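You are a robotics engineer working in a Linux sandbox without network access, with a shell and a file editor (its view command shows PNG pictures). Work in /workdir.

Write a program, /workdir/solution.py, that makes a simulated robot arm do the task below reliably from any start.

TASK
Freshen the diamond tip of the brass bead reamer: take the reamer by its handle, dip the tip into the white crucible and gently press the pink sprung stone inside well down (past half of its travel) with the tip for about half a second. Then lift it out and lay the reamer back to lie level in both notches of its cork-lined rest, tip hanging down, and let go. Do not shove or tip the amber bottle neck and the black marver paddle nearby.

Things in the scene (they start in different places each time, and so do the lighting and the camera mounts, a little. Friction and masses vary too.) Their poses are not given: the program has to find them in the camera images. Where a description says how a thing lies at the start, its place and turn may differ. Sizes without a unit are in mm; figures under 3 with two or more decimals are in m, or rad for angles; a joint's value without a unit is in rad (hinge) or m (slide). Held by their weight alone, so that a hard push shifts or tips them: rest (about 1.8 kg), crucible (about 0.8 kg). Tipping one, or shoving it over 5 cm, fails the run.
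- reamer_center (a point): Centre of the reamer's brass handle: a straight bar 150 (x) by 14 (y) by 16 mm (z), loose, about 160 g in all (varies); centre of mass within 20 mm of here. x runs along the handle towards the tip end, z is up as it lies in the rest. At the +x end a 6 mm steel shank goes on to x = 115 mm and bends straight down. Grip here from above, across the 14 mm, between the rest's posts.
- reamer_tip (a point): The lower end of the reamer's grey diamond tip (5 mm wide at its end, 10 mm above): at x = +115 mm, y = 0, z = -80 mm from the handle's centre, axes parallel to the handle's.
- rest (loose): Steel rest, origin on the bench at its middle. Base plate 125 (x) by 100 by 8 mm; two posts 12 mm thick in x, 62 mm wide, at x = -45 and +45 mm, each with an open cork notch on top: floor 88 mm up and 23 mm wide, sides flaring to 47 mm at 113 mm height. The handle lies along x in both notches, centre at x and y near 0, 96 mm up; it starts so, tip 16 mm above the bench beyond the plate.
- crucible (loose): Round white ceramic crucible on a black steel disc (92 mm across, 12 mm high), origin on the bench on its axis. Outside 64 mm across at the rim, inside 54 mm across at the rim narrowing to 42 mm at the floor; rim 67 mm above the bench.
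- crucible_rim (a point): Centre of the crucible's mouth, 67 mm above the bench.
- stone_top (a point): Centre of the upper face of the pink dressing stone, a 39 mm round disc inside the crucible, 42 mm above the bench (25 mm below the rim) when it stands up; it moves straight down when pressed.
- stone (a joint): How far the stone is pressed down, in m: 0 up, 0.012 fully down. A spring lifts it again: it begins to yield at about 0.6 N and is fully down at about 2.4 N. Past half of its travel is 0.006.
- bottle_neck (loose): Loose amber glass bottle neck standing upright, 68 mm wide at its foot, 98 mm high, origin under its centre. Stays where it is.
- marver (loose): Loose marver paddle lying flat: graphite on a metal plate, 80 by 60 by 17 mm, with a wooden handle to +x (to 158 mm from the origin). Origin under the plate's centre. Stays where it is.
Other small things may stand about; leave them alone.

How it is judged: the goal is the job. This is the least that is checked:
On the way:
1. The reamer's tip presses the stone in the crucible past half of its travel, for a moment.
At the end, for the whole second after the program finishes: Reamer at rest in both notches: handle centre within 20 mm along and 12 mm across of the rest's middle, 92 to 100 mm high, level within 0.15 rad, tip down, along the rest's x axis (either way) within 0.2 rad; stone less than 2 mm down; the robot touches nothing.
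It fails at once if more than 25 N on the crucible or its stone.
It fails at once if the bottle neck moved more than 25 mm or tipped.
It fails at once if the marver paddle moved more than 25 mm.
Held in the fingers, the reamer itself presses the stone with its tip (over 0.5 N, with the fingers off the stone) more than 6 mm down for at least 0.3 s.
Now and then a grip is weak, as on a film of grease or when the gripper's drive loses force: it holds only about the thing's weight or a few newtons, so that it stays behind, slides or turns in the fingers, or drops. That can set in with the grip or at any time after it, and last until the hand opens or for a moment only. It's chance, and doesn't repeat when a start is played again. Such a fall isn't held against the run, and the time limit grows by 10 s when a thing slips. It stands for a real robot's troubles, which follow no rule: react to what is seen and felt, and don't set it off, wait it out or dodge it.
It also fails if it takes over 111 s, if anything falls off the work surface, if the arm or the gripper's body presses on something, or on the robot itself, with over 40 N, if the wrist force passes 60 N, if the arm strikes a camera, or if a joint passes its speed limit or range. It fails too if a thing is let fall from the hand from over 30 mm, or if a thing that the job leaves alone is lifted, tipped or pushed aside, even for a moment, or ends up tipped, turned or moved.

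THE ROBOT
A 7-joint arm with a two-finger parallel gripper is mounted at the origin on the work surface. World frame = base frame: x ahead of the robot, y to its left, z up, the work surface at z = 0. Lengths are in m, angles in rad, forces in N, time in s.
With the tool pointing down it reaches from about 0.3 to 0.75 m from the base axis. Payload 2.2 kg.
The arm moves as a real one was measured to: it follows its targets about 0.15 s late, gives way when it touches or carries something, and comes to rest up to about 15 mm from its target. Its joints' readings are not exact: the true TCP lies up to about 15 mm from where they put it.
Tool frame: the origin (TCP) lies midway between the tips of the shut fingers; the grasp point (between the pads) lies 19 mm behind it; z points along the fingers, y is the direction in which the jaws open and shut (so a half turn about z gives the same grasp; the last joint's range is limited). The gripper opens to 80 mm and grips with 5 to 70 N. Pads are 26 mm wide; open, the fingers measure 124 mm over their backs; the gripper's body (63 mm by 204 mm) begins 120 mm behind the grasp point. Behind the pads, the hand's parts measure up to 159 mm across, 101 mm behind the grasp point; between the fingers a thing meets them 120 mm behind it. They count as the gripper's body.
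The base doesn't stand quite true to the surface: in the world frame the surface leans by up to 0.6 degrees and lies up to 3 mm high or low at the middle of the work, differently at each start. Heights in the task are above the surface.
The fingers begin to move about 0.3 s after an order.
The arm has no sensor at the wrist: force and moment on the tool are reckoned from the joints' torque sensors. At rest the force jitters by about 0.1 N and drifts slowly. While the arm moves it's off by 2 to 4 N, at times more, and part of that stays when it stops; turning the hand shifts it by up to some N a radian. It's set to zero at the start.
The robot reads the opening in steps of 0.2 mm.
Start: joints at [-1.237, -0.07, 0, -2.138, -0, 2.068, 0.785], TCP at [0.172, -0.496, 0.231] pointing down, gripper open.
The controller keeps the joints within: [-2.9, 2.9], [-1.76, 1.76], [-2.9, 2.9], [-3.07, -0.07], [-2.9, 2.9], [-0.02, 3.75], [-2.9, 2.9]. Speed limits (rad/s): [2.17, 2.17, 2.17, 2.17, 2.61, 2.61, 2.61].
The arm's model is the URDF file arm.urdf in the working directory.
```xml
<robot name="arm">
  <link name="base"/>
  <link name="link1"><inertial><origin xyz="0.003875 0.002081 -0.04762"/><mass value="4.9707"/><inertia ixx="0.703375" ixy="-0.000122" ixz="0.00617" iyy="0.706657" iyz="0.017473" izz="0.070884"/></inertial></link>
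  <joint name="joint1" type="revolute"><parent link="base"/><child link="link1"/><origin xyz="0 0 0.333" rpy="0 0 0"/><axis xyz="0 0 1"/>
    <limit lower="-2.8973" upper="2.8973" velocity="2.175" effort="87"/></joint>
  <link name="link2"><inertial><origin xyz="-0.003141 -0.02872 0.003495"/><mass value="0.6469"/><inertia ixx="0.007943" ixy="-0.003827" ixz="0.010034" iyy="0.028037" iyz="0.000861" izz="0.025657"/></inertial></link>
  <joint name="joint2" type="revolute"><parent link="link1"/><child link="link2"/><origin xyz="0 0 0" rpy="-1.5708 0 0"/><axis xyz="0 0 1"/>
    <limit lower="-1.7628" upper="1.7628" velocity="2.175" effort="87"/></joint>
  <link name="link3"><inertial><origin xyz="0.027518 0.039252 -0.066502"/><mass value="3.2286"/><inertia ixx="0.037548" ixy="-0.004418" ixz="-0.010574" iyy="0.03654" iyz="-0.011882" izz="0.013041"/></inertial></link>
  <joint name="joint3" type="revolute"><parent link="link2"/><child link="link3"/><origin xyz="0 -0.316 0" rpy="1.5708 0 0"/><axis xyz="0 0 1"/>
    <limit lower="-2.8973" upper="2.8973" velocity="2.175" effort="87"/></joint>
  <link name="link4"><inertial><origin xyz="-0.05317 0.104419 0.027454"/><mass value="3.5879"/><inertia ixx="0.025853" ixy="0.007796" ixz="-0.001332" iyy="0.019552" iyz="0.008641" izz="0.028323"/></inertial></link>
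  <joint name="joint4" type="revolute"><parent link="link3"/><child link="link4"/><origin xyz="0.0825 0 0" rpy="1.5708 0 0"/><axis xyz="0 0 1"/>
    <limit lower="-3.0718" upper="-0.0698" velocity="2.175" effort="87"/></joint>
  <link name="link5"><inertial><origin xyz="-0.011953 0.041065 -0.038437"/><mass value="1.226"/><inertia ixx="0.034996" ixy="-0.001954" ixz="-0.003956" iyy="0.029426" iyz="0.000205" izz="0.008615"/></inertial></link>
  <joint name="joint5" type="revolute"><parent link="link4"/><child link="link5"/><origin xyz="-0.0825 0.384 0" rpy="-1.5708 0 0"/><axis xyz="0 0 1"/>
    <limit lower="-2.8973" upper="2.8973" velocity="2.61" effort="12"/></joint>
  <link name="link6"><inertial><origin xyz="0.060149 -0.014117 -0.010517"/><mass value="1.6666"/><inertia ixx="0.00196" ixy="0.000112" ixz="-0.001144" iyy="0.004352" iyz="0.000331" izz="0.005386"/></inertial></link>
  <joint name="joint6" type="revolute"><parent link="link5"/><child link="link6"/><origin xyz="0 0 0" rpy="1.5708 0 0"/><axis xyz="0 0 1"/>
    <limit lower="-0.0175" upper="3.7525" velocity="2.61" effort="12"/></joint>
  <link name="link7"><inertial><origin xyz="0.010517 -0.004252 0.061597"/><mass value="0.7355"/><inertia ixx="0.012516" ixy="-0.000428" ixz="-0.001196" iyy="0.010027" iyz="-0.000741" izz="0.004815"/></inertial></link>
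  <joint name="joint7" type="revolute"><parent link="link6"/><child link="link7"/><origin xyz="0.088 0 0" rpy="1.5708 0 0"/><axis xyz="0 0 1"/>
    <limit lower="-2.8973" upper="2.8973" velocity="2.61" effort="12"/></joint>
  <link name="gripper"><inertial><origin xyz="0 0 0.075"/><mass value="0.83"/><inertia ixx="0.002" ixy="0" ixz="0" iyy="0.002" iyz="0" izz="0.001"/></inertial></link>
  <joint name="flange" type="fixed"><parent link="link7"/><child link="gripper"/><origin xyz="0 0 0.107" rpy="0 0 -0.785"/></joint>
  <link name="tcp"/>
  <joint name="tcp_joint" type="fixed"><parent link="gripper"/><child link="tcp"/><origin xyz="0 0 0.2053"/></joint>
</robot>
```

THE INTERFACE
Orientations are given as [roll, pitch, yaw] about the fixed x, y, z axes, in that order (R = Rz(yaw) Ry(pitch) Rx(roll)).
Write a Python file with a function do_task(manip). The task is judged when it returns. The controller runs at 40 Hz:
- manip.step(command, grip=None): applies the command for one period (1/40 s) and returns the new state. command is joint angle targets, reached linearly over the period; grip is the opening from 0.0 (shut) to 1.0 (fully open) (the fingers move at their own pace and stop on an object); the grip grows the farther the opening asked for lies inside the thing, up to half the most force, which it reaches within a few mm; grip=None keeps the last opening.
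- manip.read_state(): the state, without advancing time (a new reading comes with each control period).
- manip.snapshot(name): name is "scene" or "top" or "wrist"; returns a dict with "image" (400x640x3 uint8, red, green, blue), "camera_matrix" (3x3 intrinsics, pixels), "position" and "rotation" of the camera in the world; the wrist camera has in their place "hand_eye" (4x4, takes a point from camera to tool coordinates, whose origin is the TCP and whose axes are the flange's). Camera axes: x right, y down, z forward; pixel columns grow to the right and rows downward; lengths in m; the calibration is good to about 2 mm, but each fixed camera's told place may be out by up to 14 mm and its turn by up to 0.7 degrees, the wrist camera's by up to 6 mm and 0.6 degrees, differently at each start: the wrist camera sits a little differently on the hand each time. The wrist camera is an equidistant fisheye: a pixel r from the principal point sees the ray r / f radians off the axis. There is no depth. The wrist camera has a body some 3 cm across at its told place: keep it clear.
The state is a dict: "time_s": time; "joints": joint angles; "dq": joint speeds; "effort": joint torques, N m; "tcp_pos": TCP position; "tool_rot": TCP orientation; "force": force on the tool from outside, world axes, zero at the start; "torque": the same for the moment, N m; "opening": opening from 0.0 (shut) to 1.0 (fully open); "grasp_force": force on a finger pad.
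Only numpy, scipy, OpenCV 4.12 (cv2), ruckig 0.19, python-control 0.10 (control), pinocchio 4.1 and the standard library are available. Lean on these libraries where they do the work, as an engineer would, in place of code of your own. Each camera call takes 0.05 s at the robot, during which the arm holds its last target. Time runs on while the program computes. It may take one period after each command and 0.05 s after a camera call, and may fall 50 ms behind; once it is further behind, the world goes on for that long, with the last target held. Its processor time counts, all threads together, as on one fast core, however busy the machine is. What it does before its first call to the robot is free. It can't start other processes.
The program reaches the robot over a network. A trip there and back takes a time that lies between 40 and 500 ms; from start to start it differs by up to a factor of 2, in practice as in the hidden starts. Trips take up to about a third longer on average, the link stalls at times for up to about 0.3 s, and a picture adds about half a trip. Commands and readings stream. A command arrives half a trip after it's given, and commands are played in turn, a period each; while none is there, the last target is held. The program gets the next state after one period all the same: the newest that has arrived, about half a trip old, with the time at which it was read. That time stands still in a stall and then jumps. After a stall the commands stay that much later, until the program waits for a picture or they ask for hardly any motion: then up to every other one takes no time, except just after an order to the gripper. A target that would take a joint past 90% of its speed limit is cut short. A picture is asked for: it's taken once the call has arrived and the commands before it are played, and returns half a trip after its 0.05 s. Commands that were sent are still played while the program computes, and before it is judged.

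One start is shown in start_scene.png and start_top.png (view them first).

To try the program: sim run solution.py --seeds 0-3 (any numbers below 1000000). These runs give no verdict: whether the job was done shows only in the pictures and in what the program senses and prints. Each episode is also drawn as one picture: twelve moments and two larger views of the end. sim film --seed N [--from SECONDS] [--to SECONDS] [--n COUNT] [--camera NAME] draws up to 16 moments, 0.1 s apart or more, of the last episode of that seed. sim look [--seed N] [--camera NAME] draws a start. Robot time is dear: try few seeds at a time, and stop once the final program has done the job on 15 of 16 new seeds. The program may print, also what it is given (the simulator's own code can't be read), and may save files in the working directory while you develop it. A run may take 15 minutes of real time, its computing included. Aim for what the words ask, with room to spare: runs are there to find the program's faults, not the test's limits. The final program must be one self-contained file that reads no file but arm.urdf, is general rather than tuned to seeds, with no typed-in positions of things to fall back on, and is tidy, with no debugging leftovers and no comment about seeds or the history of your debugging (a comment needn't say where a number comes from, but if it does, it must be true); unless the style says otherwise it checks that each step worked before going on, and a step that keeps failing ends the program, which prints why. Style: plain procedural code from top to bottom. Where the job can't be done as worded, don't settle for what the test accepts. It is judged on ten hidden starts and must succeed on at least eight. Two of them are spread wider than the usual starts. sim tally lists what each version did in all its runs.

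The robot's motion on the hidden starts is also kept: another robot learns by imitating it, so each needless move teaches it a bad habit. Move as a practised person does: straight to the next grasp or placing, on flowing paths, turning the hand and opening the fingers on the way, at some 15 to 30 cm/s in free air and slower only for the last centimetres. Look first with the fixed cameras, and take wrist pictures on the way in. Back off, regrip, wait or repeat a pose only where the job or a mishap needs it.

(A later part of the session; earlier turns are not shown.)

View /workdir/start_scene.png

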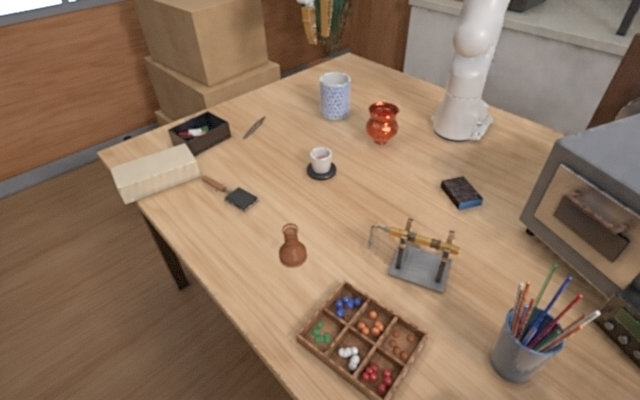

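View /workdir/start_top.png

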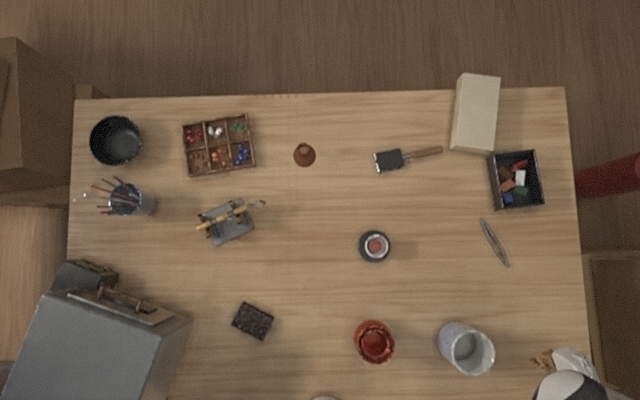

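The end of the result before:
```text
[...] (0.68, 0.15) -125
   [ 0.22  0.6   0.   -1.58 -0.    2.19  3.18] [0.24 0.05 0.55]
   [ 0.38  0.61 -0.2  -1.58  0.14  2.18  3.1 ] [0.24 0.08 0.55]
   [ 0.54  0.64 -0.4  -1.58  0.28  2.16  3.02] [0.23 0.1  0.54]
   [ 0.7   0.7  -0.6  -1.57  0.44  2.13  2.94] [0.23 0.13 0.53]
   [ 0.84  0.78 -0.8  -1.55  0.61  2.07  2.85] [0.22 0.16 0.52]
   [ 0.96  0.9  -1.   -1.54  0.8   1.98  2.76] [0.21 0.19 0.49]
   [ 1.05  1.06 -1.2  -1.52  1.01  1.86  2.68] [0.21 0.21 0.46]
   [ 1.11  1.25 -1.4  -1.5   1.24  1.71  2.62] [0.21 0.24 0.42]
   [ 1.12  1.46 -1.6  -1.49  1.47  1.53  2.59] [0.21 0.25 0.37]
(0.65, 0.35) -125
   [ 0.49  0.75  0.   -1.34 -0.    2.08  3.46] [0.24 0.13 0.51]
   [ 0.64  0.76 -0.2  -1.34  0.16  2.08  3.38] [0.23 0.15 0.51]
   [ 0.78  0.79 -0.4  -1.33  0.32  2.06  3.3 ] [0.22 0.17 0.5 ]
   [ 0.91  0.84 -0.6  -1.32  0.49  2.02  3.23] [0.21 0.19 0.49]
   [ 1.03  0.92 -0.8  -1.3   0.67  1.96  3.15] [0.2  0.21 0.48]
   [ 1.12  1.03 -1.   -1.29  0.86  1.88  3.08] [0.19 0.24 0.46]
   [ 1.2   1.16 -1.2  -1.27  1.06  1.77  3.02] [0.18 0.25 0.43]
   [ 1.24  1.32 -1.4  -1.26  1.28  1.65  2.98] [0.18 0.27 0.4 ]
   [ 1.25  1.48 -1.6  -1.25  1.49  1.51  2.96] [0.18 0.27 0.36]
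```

```bash
cd /workdir/dev; cat base.py > probe1.py; cat >> probe1.py <<'E'
import pickle,time
def do_task(manip):
    log=[]; pics=[]
    top=manip.snapshot("top"); sc=manip.snapshot("scene")
    v=fixed_view(top); m=colour_maps(v); c,_,_=find_crucible(v,m); R,_,_=find_rest(v,m)
    R=max((R,R@pose(rpy=(0,0,np.pi))),key=lambda T:shank_score(v,m,T))
    S=dict(q=np.array(manip.read_state()["joints"]))
    def step(q,g=None):
        S['q']=q; s=manip.step(q,g); log.append((q.copy(),s))
    def go(T,dur,q3=None,g=None,hold=0.6):
        A=fk(S['q']); w=pin.log3(T[:3,:3]@A[:3,:3].T); a=S['q'][2]; q3=a if q3 is None else q3
        n=int(dur*40)
        for i in range(1,n+1):
            u=i/n; u=u**3*(10-15*u+6*u*u); P=np.eye(4); P[:3,:3]=pin.exp3(w*u)@A[:3,:3]; P[:3,3]=A[:3,3]+(T[:3,3]-A[:3,3])*u
            step(ik(P,S['q'],a+(q3-a)*u),g)
        for i in range(int(hold*40)): step(S['q'])
    def pic(tag):
        s0=manip.read_state(); p=manip.snapshot("wrist"); s1=manip.read_state(); step(S['q']); pics.append((tag,p,s0,s1,len(log)))
        print(tag,s0['time_s'],s1['time_s'],log[-1][1]['time_s'],((s1['tcp_pos']-fk(S['q'])[:3,3])*1000).round(1))
    D=lambda x,z:R@pose((x,0,z),(np.pi,0,0))
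    pic('start')
    q=np.array([np.arctan2(R[1,3],R[0,3]),.3,0,-2,0,2.2,2.5])
    for q3 in np.arange(0,-1.3,-.1):
        q=ik(D(0,.08),q,q3)
        if q[6]<2.78: break
    print(R[:2,3],c,q.round(2))
    go(D(0,.2),4.5,q3); pic('r20')
    go(D(0,.145),1); pic('r14')
    go(D(0,.19),1,g=0.175); pic('r19c')
    def C(z):
        T=D(0,z); T[:2,3]=c[:2]-0.115*T[:2,0]; return T
    go(C(.19),2); pic('c19')
    go(C(.16),1); pic('c16')
    go(C(.135),3,hold=1.5); pic('c13')
    pickle.dump(dict(top=top,scene=sc,log=log,pics=pics,R=R,c=c),open('/workdir/dev/p1_%d.pkl'%int(R[0,3]*1000),'wb'))
E
cd ..; sim run dev/probe1.py --seeds 0-1;  sim run dev/probe1.py --seeds 17; ls dev
```

```text
seed 0: ran (25.47 s, 0.34 s of it while the program computed)
  peaks (forces smoothed over 0.04 s; joint_speed as a share of its limit): {'wrist_N': 0.6, 'joint_speed': 0.49}
  printed:
    start 1.5917 2.2667 2.275 [-0. -0.  0.]
    [0.602 0.15 ] [ 0.485 -0.072  0.   ] [ 0.89  0.49 -0.7  -1.92  0.41  2.27  2.77]
    r20 7.4 8.1083 8.1083 [-0.1 -2.1 -1.5]
    r14 9.7333 10.4583 10.4833 [-5.5 -2.9 -0.2]
    r19c 12.075 12.7833 12.8083 [ 4.4  3.2 -4.9]
    c19 15.3833 16.1417 16.1667 [-2.   1.2 -3.1]
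    c16 17.775 18.475 18.4917 [-6.2 -1.8  1. ]
    c13 22.975 23.6583 23.6833 [-6.3 -1.7  2.1]
seed 1: ran (25.72 s, 0.34 s of it while the program computed)
  peaks (forces smoothed over 0.04 s; joint_speed as a share of its limit): {'wrist_N': 1.32, 'joint_speed': 0.53}
  printed:
    start 1.5333 2.2417 2.2667 [-0.  0.  0.]
    [0.446 0.342] [ 0.464 -0.204  0.   ] [ 0.65  0.24  0.   -2.17 -0.    2.4   2.66]
    r20 7.3917 8.175 8.225 [ 0.3 -0.7 -1.4]
    r14 9.825 10.575 10.6 [-4.  -3.9  0.5]
    r19c 12.2 12.9667 12.9667 [ 3.2  1.7 -4.3]
    c19 15.5333 16.325 16.35 [-4.8  3.9 -1.7]
    c16 17.9583 18.6917 18.7167 [-4.6  3.7  0.5]
    c13 23.2083 23.9667 23.9917 [-4.8  3.6  1.4]
seed 0 drawn, picture: /workdir/pics/film_3_0.png
seed 1 drawn, picture: /workdir/pics/film_3_1.png
2 run
seed 17: ran (22.83 s, 0.33 s of it while the program computed)
  peaks (forces smoothed over 0.04 s; joint_speed as a share of its limit): {'wrist_N': 0.83, 'joint_speed': 0.32}
  printed:
    start 1.0833 1.5083 1.5167 [-0. -0.  0.]
    [0.653 0.063] [ 0.59  -0.309  0.   ] [ 0.1   0.48  0.   -1.78 -0.    2.26  2.54]
    r20 6.625 7.0583 7.0833 [-0.8  0.4 -1.2]
    r14 8.7 9.125 9.15 [-5.5  0.1 -0.6]
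    r19c 10.7583 11.1917 11.2167 [ 3.7  1.  -4.3]
    c19 13.8 14.25 14.275 [-2.   0.6 -3.7]
    c16 15.8667 16.3 16.325 [-5.5  1.6  0. ]
    c13 20.8167 21.2583 21.2833 [-5.9  1.6  1.3]
seed 17 drawn, picture: /workdir/pics/film_4_17.png
1 run
base.py
looks
m.png
p0_1799215340038.pkl
p1_446.pkl
p1_602.pkl
p1_653.pkl
probe0.py
probe1.py
t1.py
```

```bash
cd /workdir/dev; cat > t2.py <<'E'
from base import *
import pickle,glob
import matplotlib; matplotlib.use('Agg'); import matplotlib.pyplot as plt
D=[pickle.load(open(f,'rb')) for f in sorted(glob.glob('p1_*'))]
cv2.imwrite('m.png',np.hstack([np.vstack([d['pics'][i][1]['image'][...,::-1] for i in (1,2,4,6)]) for d in D]))
fig,ax=plt.subplots(3,2,figsize=(18,11))
for k,d in enumerate(D[1:]):
    t=[s['time_s'] for q,s in d['log']]
    ax[0,k].plot(t,[1000*(s['tcp_pos']-fk(q)[:3,3]) for q,s in d['log']]); ax[0,k].set_ylim(-15,15)
    ax[1,k].plot(t,[s['force'] for q,s in d['log']]); ax[2,k].plot(t,[s['torque'] for q,s in d['log']])
for a in ax.flat:a.grid()
plt.tight_layout();plt.savefig('g.png')
for d in D: print(d['pics'][0][1]['hand_eye'].round(4),d['pics'][0][1]['camera_matrix'])
E
python3 t2.py
```

View /workdir/dev/m.png

View /workdir/dev/g.png

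```text
[[ 2.000e-04 -9.720e-01 -2.352e-01  7.030e-02]
 [ 1.000e+00  1.000e-04  3.000e-04  1.900e-03]
 [-2.000e-04 -2.352e-01  9.720e-01 -1.857e-01]
 [ 0.000e+00  0.000e+00  0.000e+00  1.000e+00]] [[309.70691629   0.         314.03925011]
 [  0.         309.70691629 198.73130069]
 [  0.           0.           1.        ]]
[[ 2.000e-04 -9.720e-01 -2.352e-01  7.030e-02]
 [ 1.000e+00  1.000e-04  3.000e-04  1.900e-03]
 [-2.000e-04 -2.352e-01  9.720e-01 -1.857e-01]
 [ 0.000e+00  0.000e+00  0.000e+00  1.000e+00]] [[309.70691629   0.         314.03925011]
 [  0.         309.70691629 198.73130069]
 [  0.           0.           1.        ]]
[[ 2.000e-04 -9.720e-01 -2.352e-01  7.030e-02]
 [ 1.000e+00  1.000e-04  3.000e-04  1.900e-03]
 [-2.000e-04 -2.352e-01  9.720e-01 -1.857e-01]
 [ 0.000e+00  0.000e+00  0.000e+00  1.000e+00]] [[309.70691629   0.         314.03925011]
 [  0.         309.70691629 198.73130069]
 [  0.           0.           1.        ]]
```

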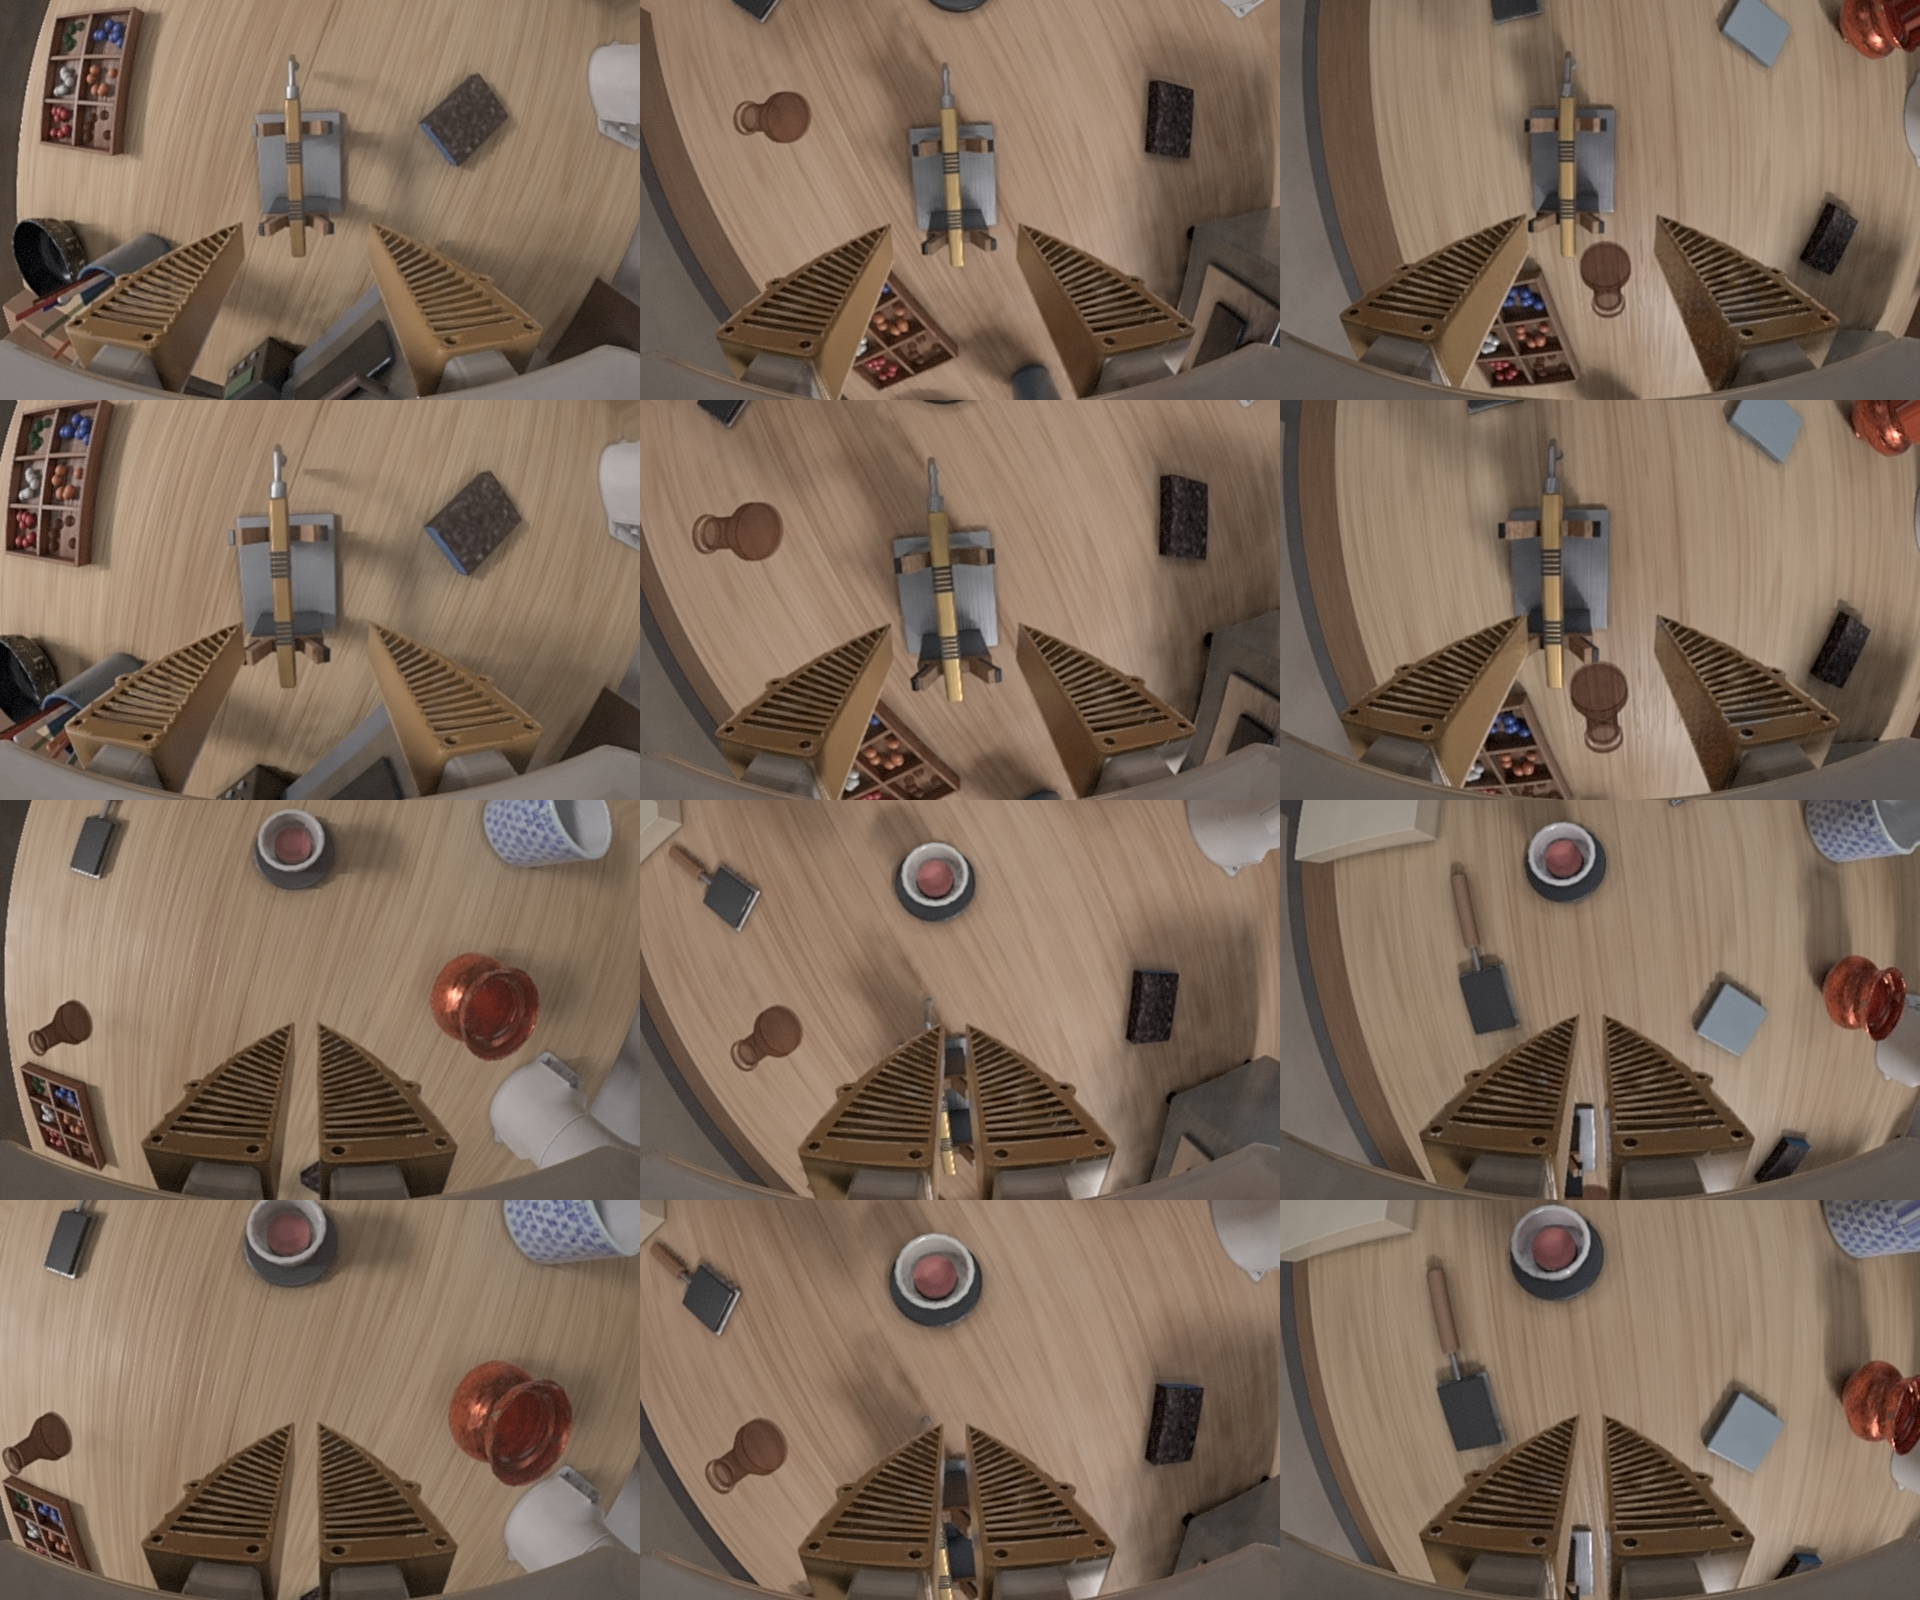

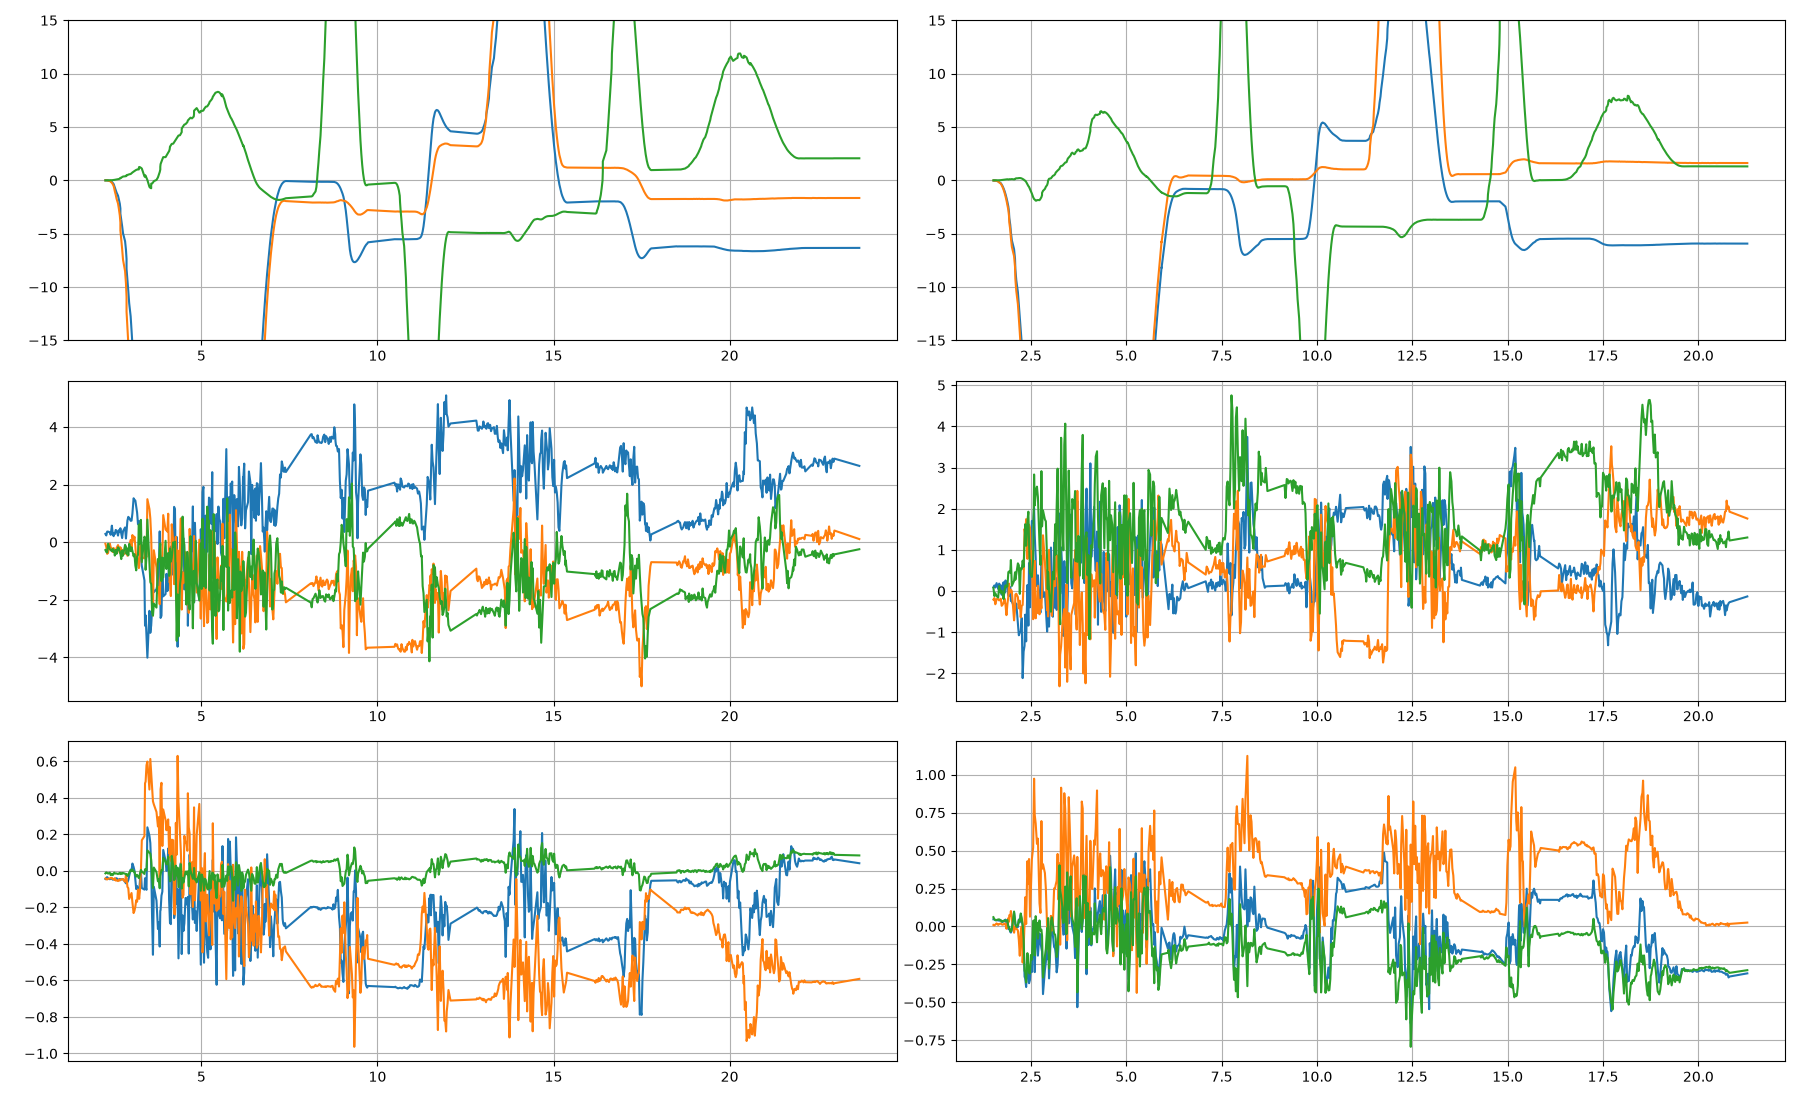

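```bash
cd /workdir/dev; cat > t3.py <<'E'
from base import *
import pickle,glob
import matplotlib; matplotlib.use('Agg'); import matplotlib.pyplot as plt
D=[pickle.load(open(f,'rb')) for f in sorted(glob.glob('p1_*'))]
z=lambda im,f:cv2.resize(im[...,::-1],None,fx=f,fy=f,interpolation=cv2.INTER_CUBIC)
cv2.imwrite('m.png',np.vstack([np.hstack([z(d['pics'][2][1]['image'][30:310,210:370],4) for d in D]),np.hstack([z(d['pics'][5][1]['image'][0:130,210:370],4) for d in D])]))
cv2.imwrite('g.png',z(D[1]['pics'][1][1]['image'][200:400,40:590],3.5))
np.set_printoptions(suppress=True,linewidth=200)
for d in D:
  prev=None
  for tag,p,s0,s1,n in d['pics']:
    q=d['log'][n-1][0]
    if prev is not None: print(tag,'err mrad',(1000*(s1['joints']-q)).round(1),'move',(1000*(q-prev)).round(0), 'drift',(1000*(s1['tcp_pos']-s0['tcp_pos'])).round(1))
    prev=q
E
python3 t3.py
```

View /workdir/dev/m.png

View /workdir/dev/g.png

```text
r20 err mrad [-19.4 -13.6  17.6 -25.7   0.6  30.1 -13.4] move [1891.  138.   -0.   86.   -0.   53. 1876.] drift [-0.  -0.2  0.1]
r14 err mrad [-19.4  -0.1  17.3   6.3   0.6 -27.7 -13.4] move [ -0.  66.   0. -65.  -0. 132.   0.] drift [0.2 0.2 0.1]
r19c err mrad [-19.    5.7  17.3  -7.3   0.6  24.9 -13.3] move [   0.  -56.    0.   52.    0. -107.   -0.] drift [-0.3 -0.2 -0.1]
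c19 err mrad [ 22.    2.7 -18.5   2.9   0.6 -20.8  20.1] move [-876. -372.    0. -421.    0.   49. -876.] drift [0.3 1.  0. ]
c16 err mrad [ 22.   -0.2 -18.5   6.4   0.6 -27.2  20.1] move [ -0.  45.   0. -40.  -0.  86.   0.] drift [ 0.2 -0.   0. ]
c13 err mrad [ 21.9  -3.5 -18.5   5.5   0.6 -28.8  20.1] move [ -0.  44.   0. -28.  -0.  73.   0.] drift [ 0. -0.  0.]
r20 err mrad [-16.2 -21.   22.4 -27.2 -18.9  31.1 -11. ] move [2116.  375. -700.  322.  218.  -24. 2108.] drift [-0.1 -0.1  0.2]
r14 err mrad [-19.2  -4.1  20.6   5.7 -23.6 -24.6  25.8] move [  4.  73.   0. -63.  70. 112. -45.] drift [ 0.3 -0.2  0.2]
r19c err mrad [-11.5   7.6  10.3  -4.7  21.6  24.  -12.6] move [ -3. -62.   0.  50. -60. -91.  38.] drift [-0.2 -0.1 -0.1]
c19 err mrad [ 12.1  26.9 -13.3  23.   20.4 -30.5  10.1] move [-119. -316.    0. -334. -230.  100.  -33.] drift [ 0.1 -0.  -0.2]
c16 err mrad [ 16.9  -4.8 -13.3   2.3 -20.1 -25.6  27. ] move [ -5.  49.   0. -36.  41.  74. -29.] drift [0.2 0.  0. ]
c13 err mrad [ 16.7  -7.1 -13.3   2.6 -24.1 -28.   29. ] move [ -2.  48.   0. -25.  43.  60. -31.] drift [-0. -0. -0.]
r20 err mrad [-17.6 -16.6  18.2 -31.8   0.   31.6 -12.4] move [1333.  420.   -0.  477.   -0.  -56. 1754.] drift [-0. -0. -0.]
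r14 err mrad [-17.6   2.   17.9   6.3   0.  -25.3 -12.3] move [  0.  51.   0. -69.  -0. 120.   0.] drift [ 0. -0.  0.]
r19c err mrad [-17.2   4.3  17.9  -8.    0.   24.6 -12.3] move [  0. -43.   0.  54.   0. -98.  -0.] drift [-0.  0. -0.]
c19 err mrad [ 15.9  11.  -15.6   9.7   0.  -14.6  18.3] move [-410.  -78.    0. -115.   -0.   37. -410.] drift [0. 0. 0.]
c16 err mrad [ 15.9   0.4 -15.6   5.3   0.  -25.6  18.3] move [ -0.  30.   0. -37.  -0.  67.   0.] drift [ 0. -0.  0.]
c13 err mrad [ 15.8  -2.9 -15.6   4.    0.  -27.5  18.2] move [ -0.  29.   0. -25.  -0.  54.   0.] drift [-0. -0. -0.]
```

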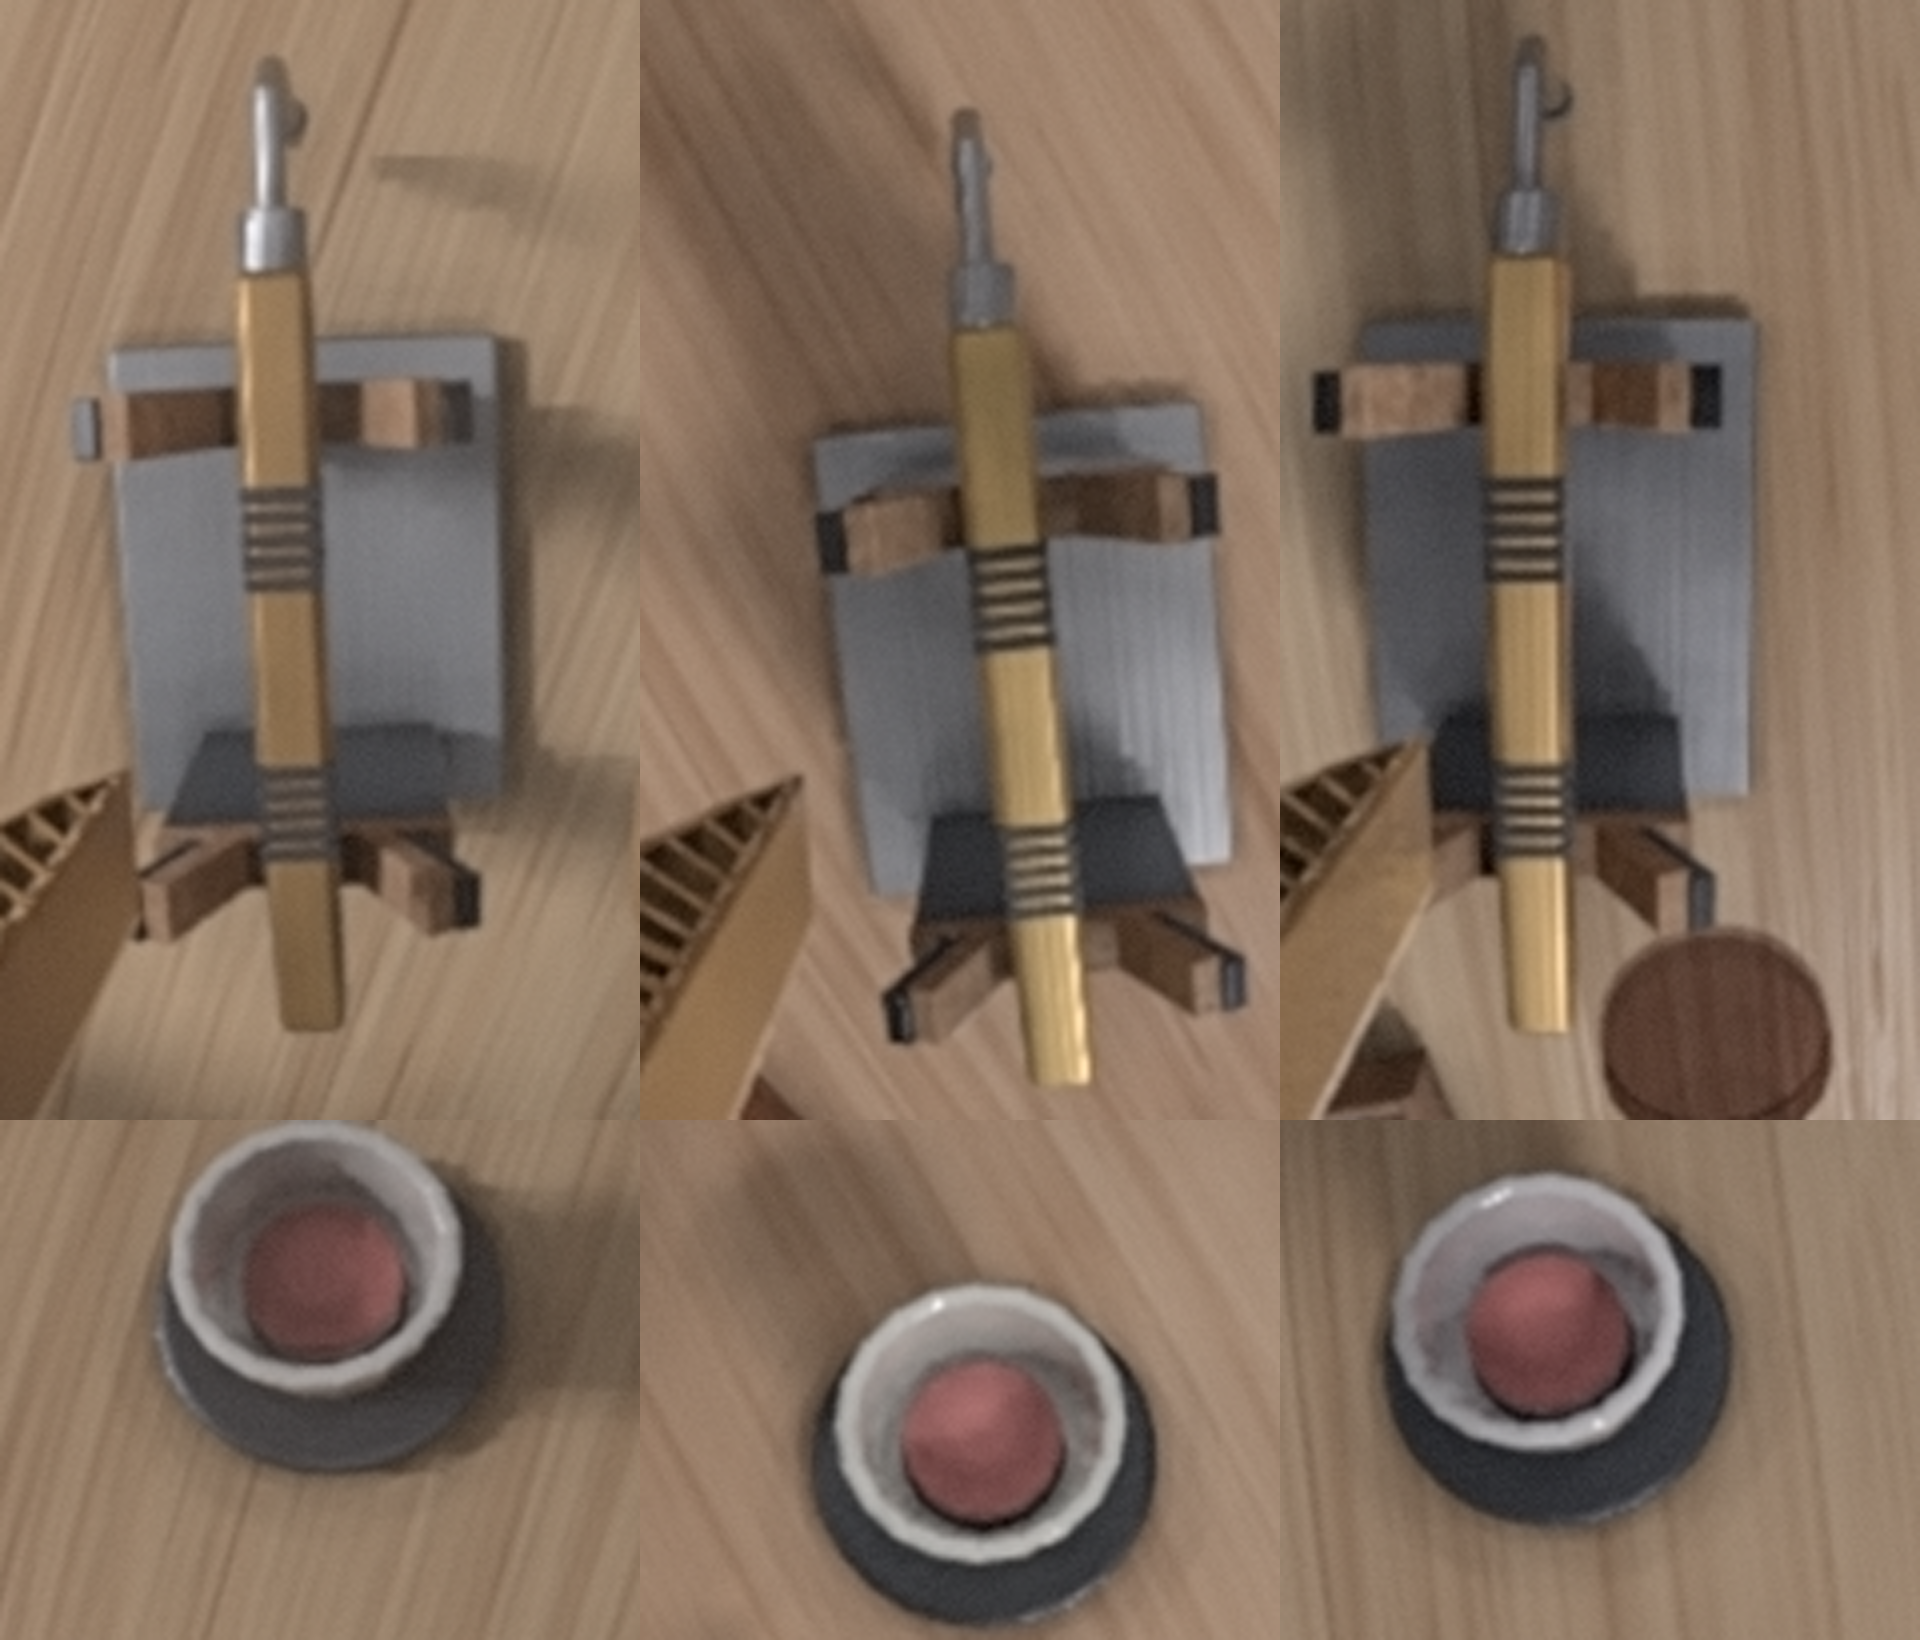

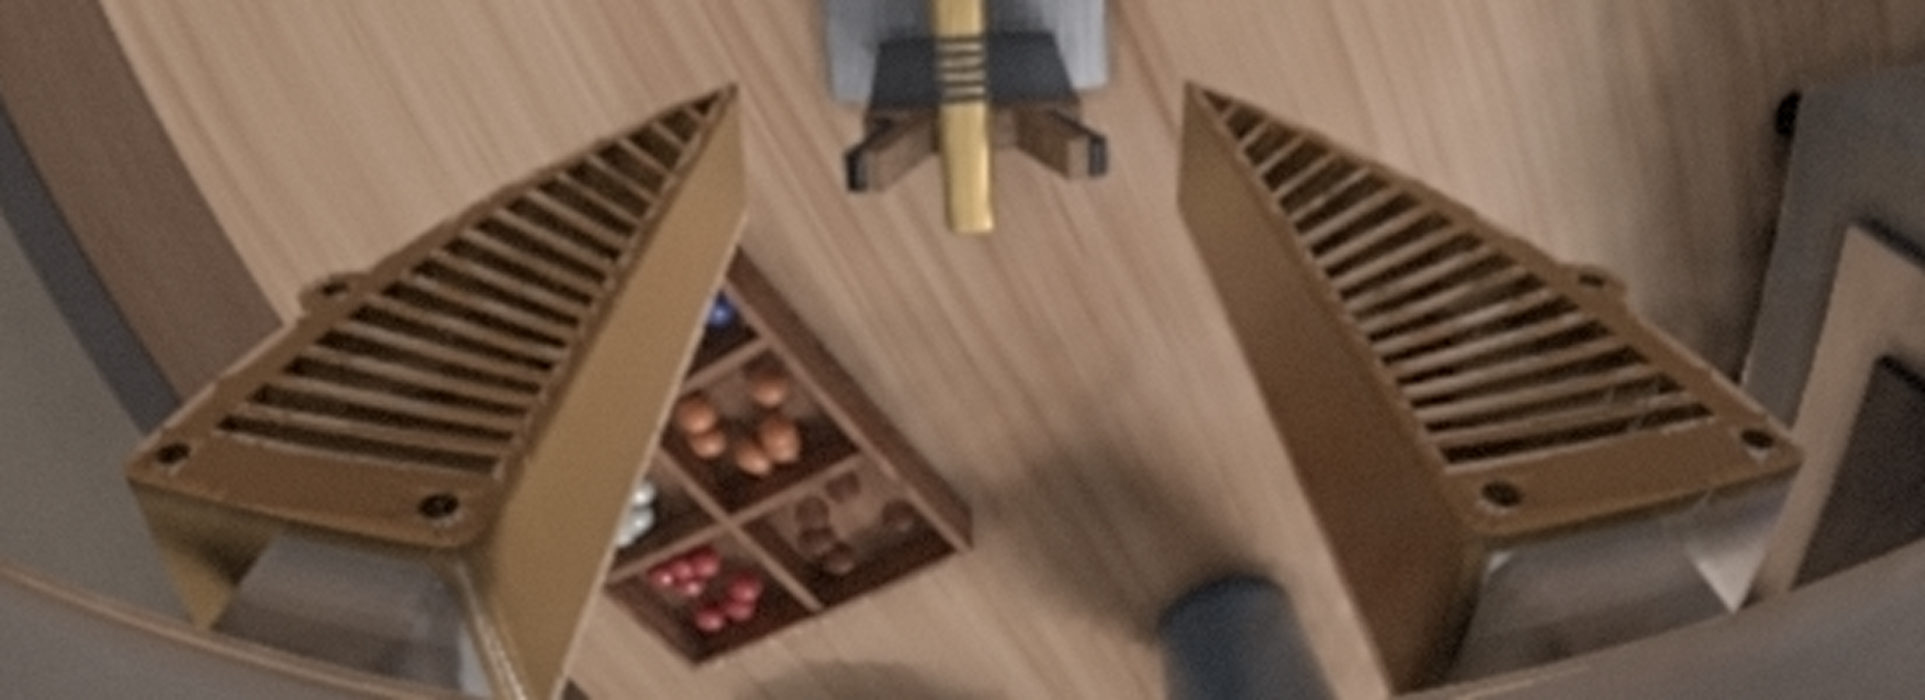

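```bash
cd /workdir/dev; cat > t4.py <<'E'
from base import *
import pickle,glob
from scipy.optimize import least_squares
np.set_printoptions(suppress=True,linewidth=200,precision=3)
D=[pickle.load(open(f,'rb')) for f in sorted(glob.glob('p1_*'))]
S=[]
for d in D:
  Q=np.array([s['joints'] for q,s in d['log']]); z=np.zeros(7); Z=[z]
  for a,b in zip(Q,Q[1:]): z=np.clip(z+(b-a)/0.001,-1,1); Z.append(z)
  for tag,p,s0,s1,n in d['pics'][1:]:
    q=d['log'][n-1][0]; S.append((tag,q,q-s1['joints'],Z[n-1],jac(q),fk(q)))
def pred(x,q,z,J,T):
    J=J.copy(); J[:3]+=pin.skew(T[:3,2]*x[2])@J[3:]
    K=np.diag([40,30,50,25,35,25,10])+J.T@np.diag([x[0]]*3+[x[1]]*3)@J
    return np.linalg.solve(K,x[3:10]*z+J[2]*x[10]),K
r=least_squares(lambda x:np.concatenate([pred(x,q,z,J,T)[0]-e for _,q,e,z,J,T in S])*1000,[400,15,.2]+[.5]*7+[0],loss='soft_l1',x_scale='jac')
print(r.x)
for tag,q,e,z,J,T in S:
    p,K=pred(r.x,q,z,J,T); print(tag,z.round(1),(K@e).round(2),(1000*J@(p-e)).round(1))
# holes
for d in D:
  for i in (1,4):
    g=cv2.GaussianBlur(np.log(d['pics'][i][1]['image'][...,0].astype(np.float32)+8),(0,0),2.5)
    a,b,c=[cv2.Sobel(g,-1,*o) for o in((2,0),(1,1),(0,2))]; m=(a+c)/2-np.hypot((a-c)/2,b); m[:315]=0; m[355:]=0
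    ys,xs=np.nonzero((m==cv2.dilate(m,np.ones((9,9))))&(m>.1))
    sp=lambda l,c,r:(l-r)/(2*(l-2*c+r))
    print(i,d['pics'][i][3]['opening'],sorted([(round(float(x+sp(*m[y,x-1:x+2])),2),round(float(y+sp(*m[y-1:y+2,x])),2),round(float(m[y,x]),2)) for x,y in zip(xs,ys)]))
d=D[0]; print([(round(s['time_s'],2),round(s['opening'],2)) for q,s in d['log'][d['pics'][2][4]:][:70:4]])
E
python3 t4.py
```

```text
[1761.894   10.162    0.253    1.586    2.151    0.111    1.488    0.727    0.558    0.309    3.385]
r20 [ 1.   1.  -1.   1.   0.6 -1.   1. ] [ 1.82  0.12  0.14  3.24  0.03 -0.21  0.25] [-1.3  1.2 -0.2  5.8  5.1 -5.5]
r14 [ 1.   1.  -1.  -1.   0.6  1.   1. ] [ 2.06  0.17  0.38 -0.16  0.    0.87  0.24] [-0.8  1.2 -0.   5.3  5.2 -6.4]
r19c [ 1.  -1.  -1.   1.   0.6 -1.   1. ] [ 1.72 -4.48  0.08  3.31  0.03 -0.14  0.25] [-1.5  1.1 -0.4  4.6  6.3 -5.5]
c19 [-1.  -1.   1.  -1.   0.6  1.  -1. ] [-1.71 -1.53  0.08  1.61 -0.16  1.03 -0.37] [-2.4  3.6  0.8  9.4 -9.2 -6.5]
c16 [-1.   1.   1.  -1.   0.6  1.  -1. ] [-1.77  0.15  0.03 -0.26 -0.14  0.83 -0.37] [ 1.3  2.6 -0.3 10.3 -1.2 -7. ]
c13 [-1.   1.   1.  -1.   0.6  1.  -1. ] [-1.81  0.94 -0.01 -0.7  -0.12  0.76 -0.37] [ 1.1  2.5  0.5  9.1 -2.1 -7.3]
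r20 [ 1.  1. -1.  1.  1. -1.  1.] [ 2.28  0.22  0.22  3.38  0.8  -0.24  0.31] [ 0.3 -1.2 -0.3 -2.2 -0.3 -0.2]
r14 [ 1.  1. -1. -1.  1.  1. -1.] [ 0.66 -0.46 -1.25  0.44  0.85  0.92 -0.38] [ 0.3 -0.6 -0.8 -5.2 -1.2 -2.2]
r19c [ 1. -1. -1.  1. -1. -1. -1.] [ 1.81 -4.5  -0.35  3.68 -0.88 -0.13  0.12] [-0.3  0.5 -0.8  3.7  1.8 19.3]
c19 [-1. -1. -1. -1. -1.  1. -1.] [-1.42 -4.31 -0.27  0.44 -0.84  1.01 -0.33] [-0.2  0.  -0.8 -0.1  3.2 -2.3]
c16 [-1.  1. -1. -1. -1.  1. -1.] [-2.38  0.56 -0.99 -0.09  0.76  0.84 -0.38] [  0.3  -6.1   0.1 -27.2  -1.1   7.6]
c13 [-1.  1. -1. -1.  1.  1. -1.] [-2.59  1.39 -1.11 -0.86  0.94  0.74 -0.39] [ 0.2  0.4  1.  -2.5 -0.4 -1.4]
r20 [ 1.  1. -1.  1.  0. -1.  1.] [ 1.86  0.21  0.08  2.97  0.03 -0.25  0.24] [-0.3 -0.3  0.2 -0.6  0.5 -3.2]
r14 [ 1.  1. -1. -1.  0.  1.  1.] [ 1.92 -1.03  0.15  0.65  0.01  0.96  0.24] [-0.1 -0.3 -0.8 -0.4  0.9 -3.4]
r19c [ 1. -1. -1.  1. -0. -1.  1.] [ 1.64 -5.22 -0.09  3.51  0.02 -0.13  0.24] [-0.2 -0.2 -0.6 -0.7  1.9 -2.9]
c19 [-1.  -1.  -0.7 -1.  -0.  -1.  -1. ] [-1.61 -5.03 -0.1   2.38 -0.07  0.9  -0.36] [-7.4  2.7 -1.2  6.8 18.2 -2.7]
c16 [-1.   1.  -0.7 -1.  -0.   1.  -1. ] [-1.6  -0.24 -0.08  0.3  -0.06  0.91 -0.36] [-0.2  0.3 -0.2  0.8  0.3 -2.7]
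c13 [-1.   1.  -0.7 -1.  -0.   1.  -1. ] [-1.59  1.32 -0.07 -0.5  -0.05  0.81 -0.36] [-0.6  0.4  1.   0.6  0.2 -2.9]
1 1.0004347826086957 [(77.35, 321.84, 0.17), (146.88, 337.23, 0.17), (270.78, 339.93, 0.11), (294.01, 353.01, 0.13)]
4 0.17440993788819875 [(47.11, 343.73, 0.11), (65.77, 330.9, 0.12), (82.6, 336.19, 0.1), (155.61, 338.4, 0.17), (250.8, 349.36, 0.15), (335.52, 349.84, 0.13)]
1 1.0004347826086957 [(88.44, 328.89, 0.13), (162.91, 344.55, 0.1), (469.24, 341.1, 0.1), (541.62, 324.61, 0.12)]
4 0.17440993788819875 [(173.06, 344.82, 0.12), (272.31, 353.6, 0.12), (363.28, 353.51, 0.12), (460.59, 342.87, 0.13)]
1 1.0004347826086957 [(145.32, 327.51, 0.15), (201.37, 353.92, 0.14), (213.05, 333.2, 0.15), (218.37, 347.3, 0.13), (242.86, 350.54, 0.13), (248.1, 334.7, 0.12), (468.09, 332.39, 0.13), (544.76, 317.21, 0.13)]
4 0.17440993788819875 [(154.57, 329.08, 0.12), (255.29, 340.83, 0.13), (294.77, 348.11, 0.11), (296.87, 318.29, 0.13), (352.58, 341.9, 0.13), (457.63, 333.91, 0.15)]
[(10.62, 1.0), (10.72, 1.0), (10.76, 1.0), (10.93, 1.0), (11.02, 1.0), (11.12, 1.0), (11.22, 1.0), (11.32, 1.0), (11.42, 0.95), (11.5, 0.86), (11.58, 0.75), (11.68, 0.64), (11.81, 0.47), (11.88, 0.39), (11.97, 0.27), (12.12, 0.18), (12.97, 0.17), (13.08, 0.17)]
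```

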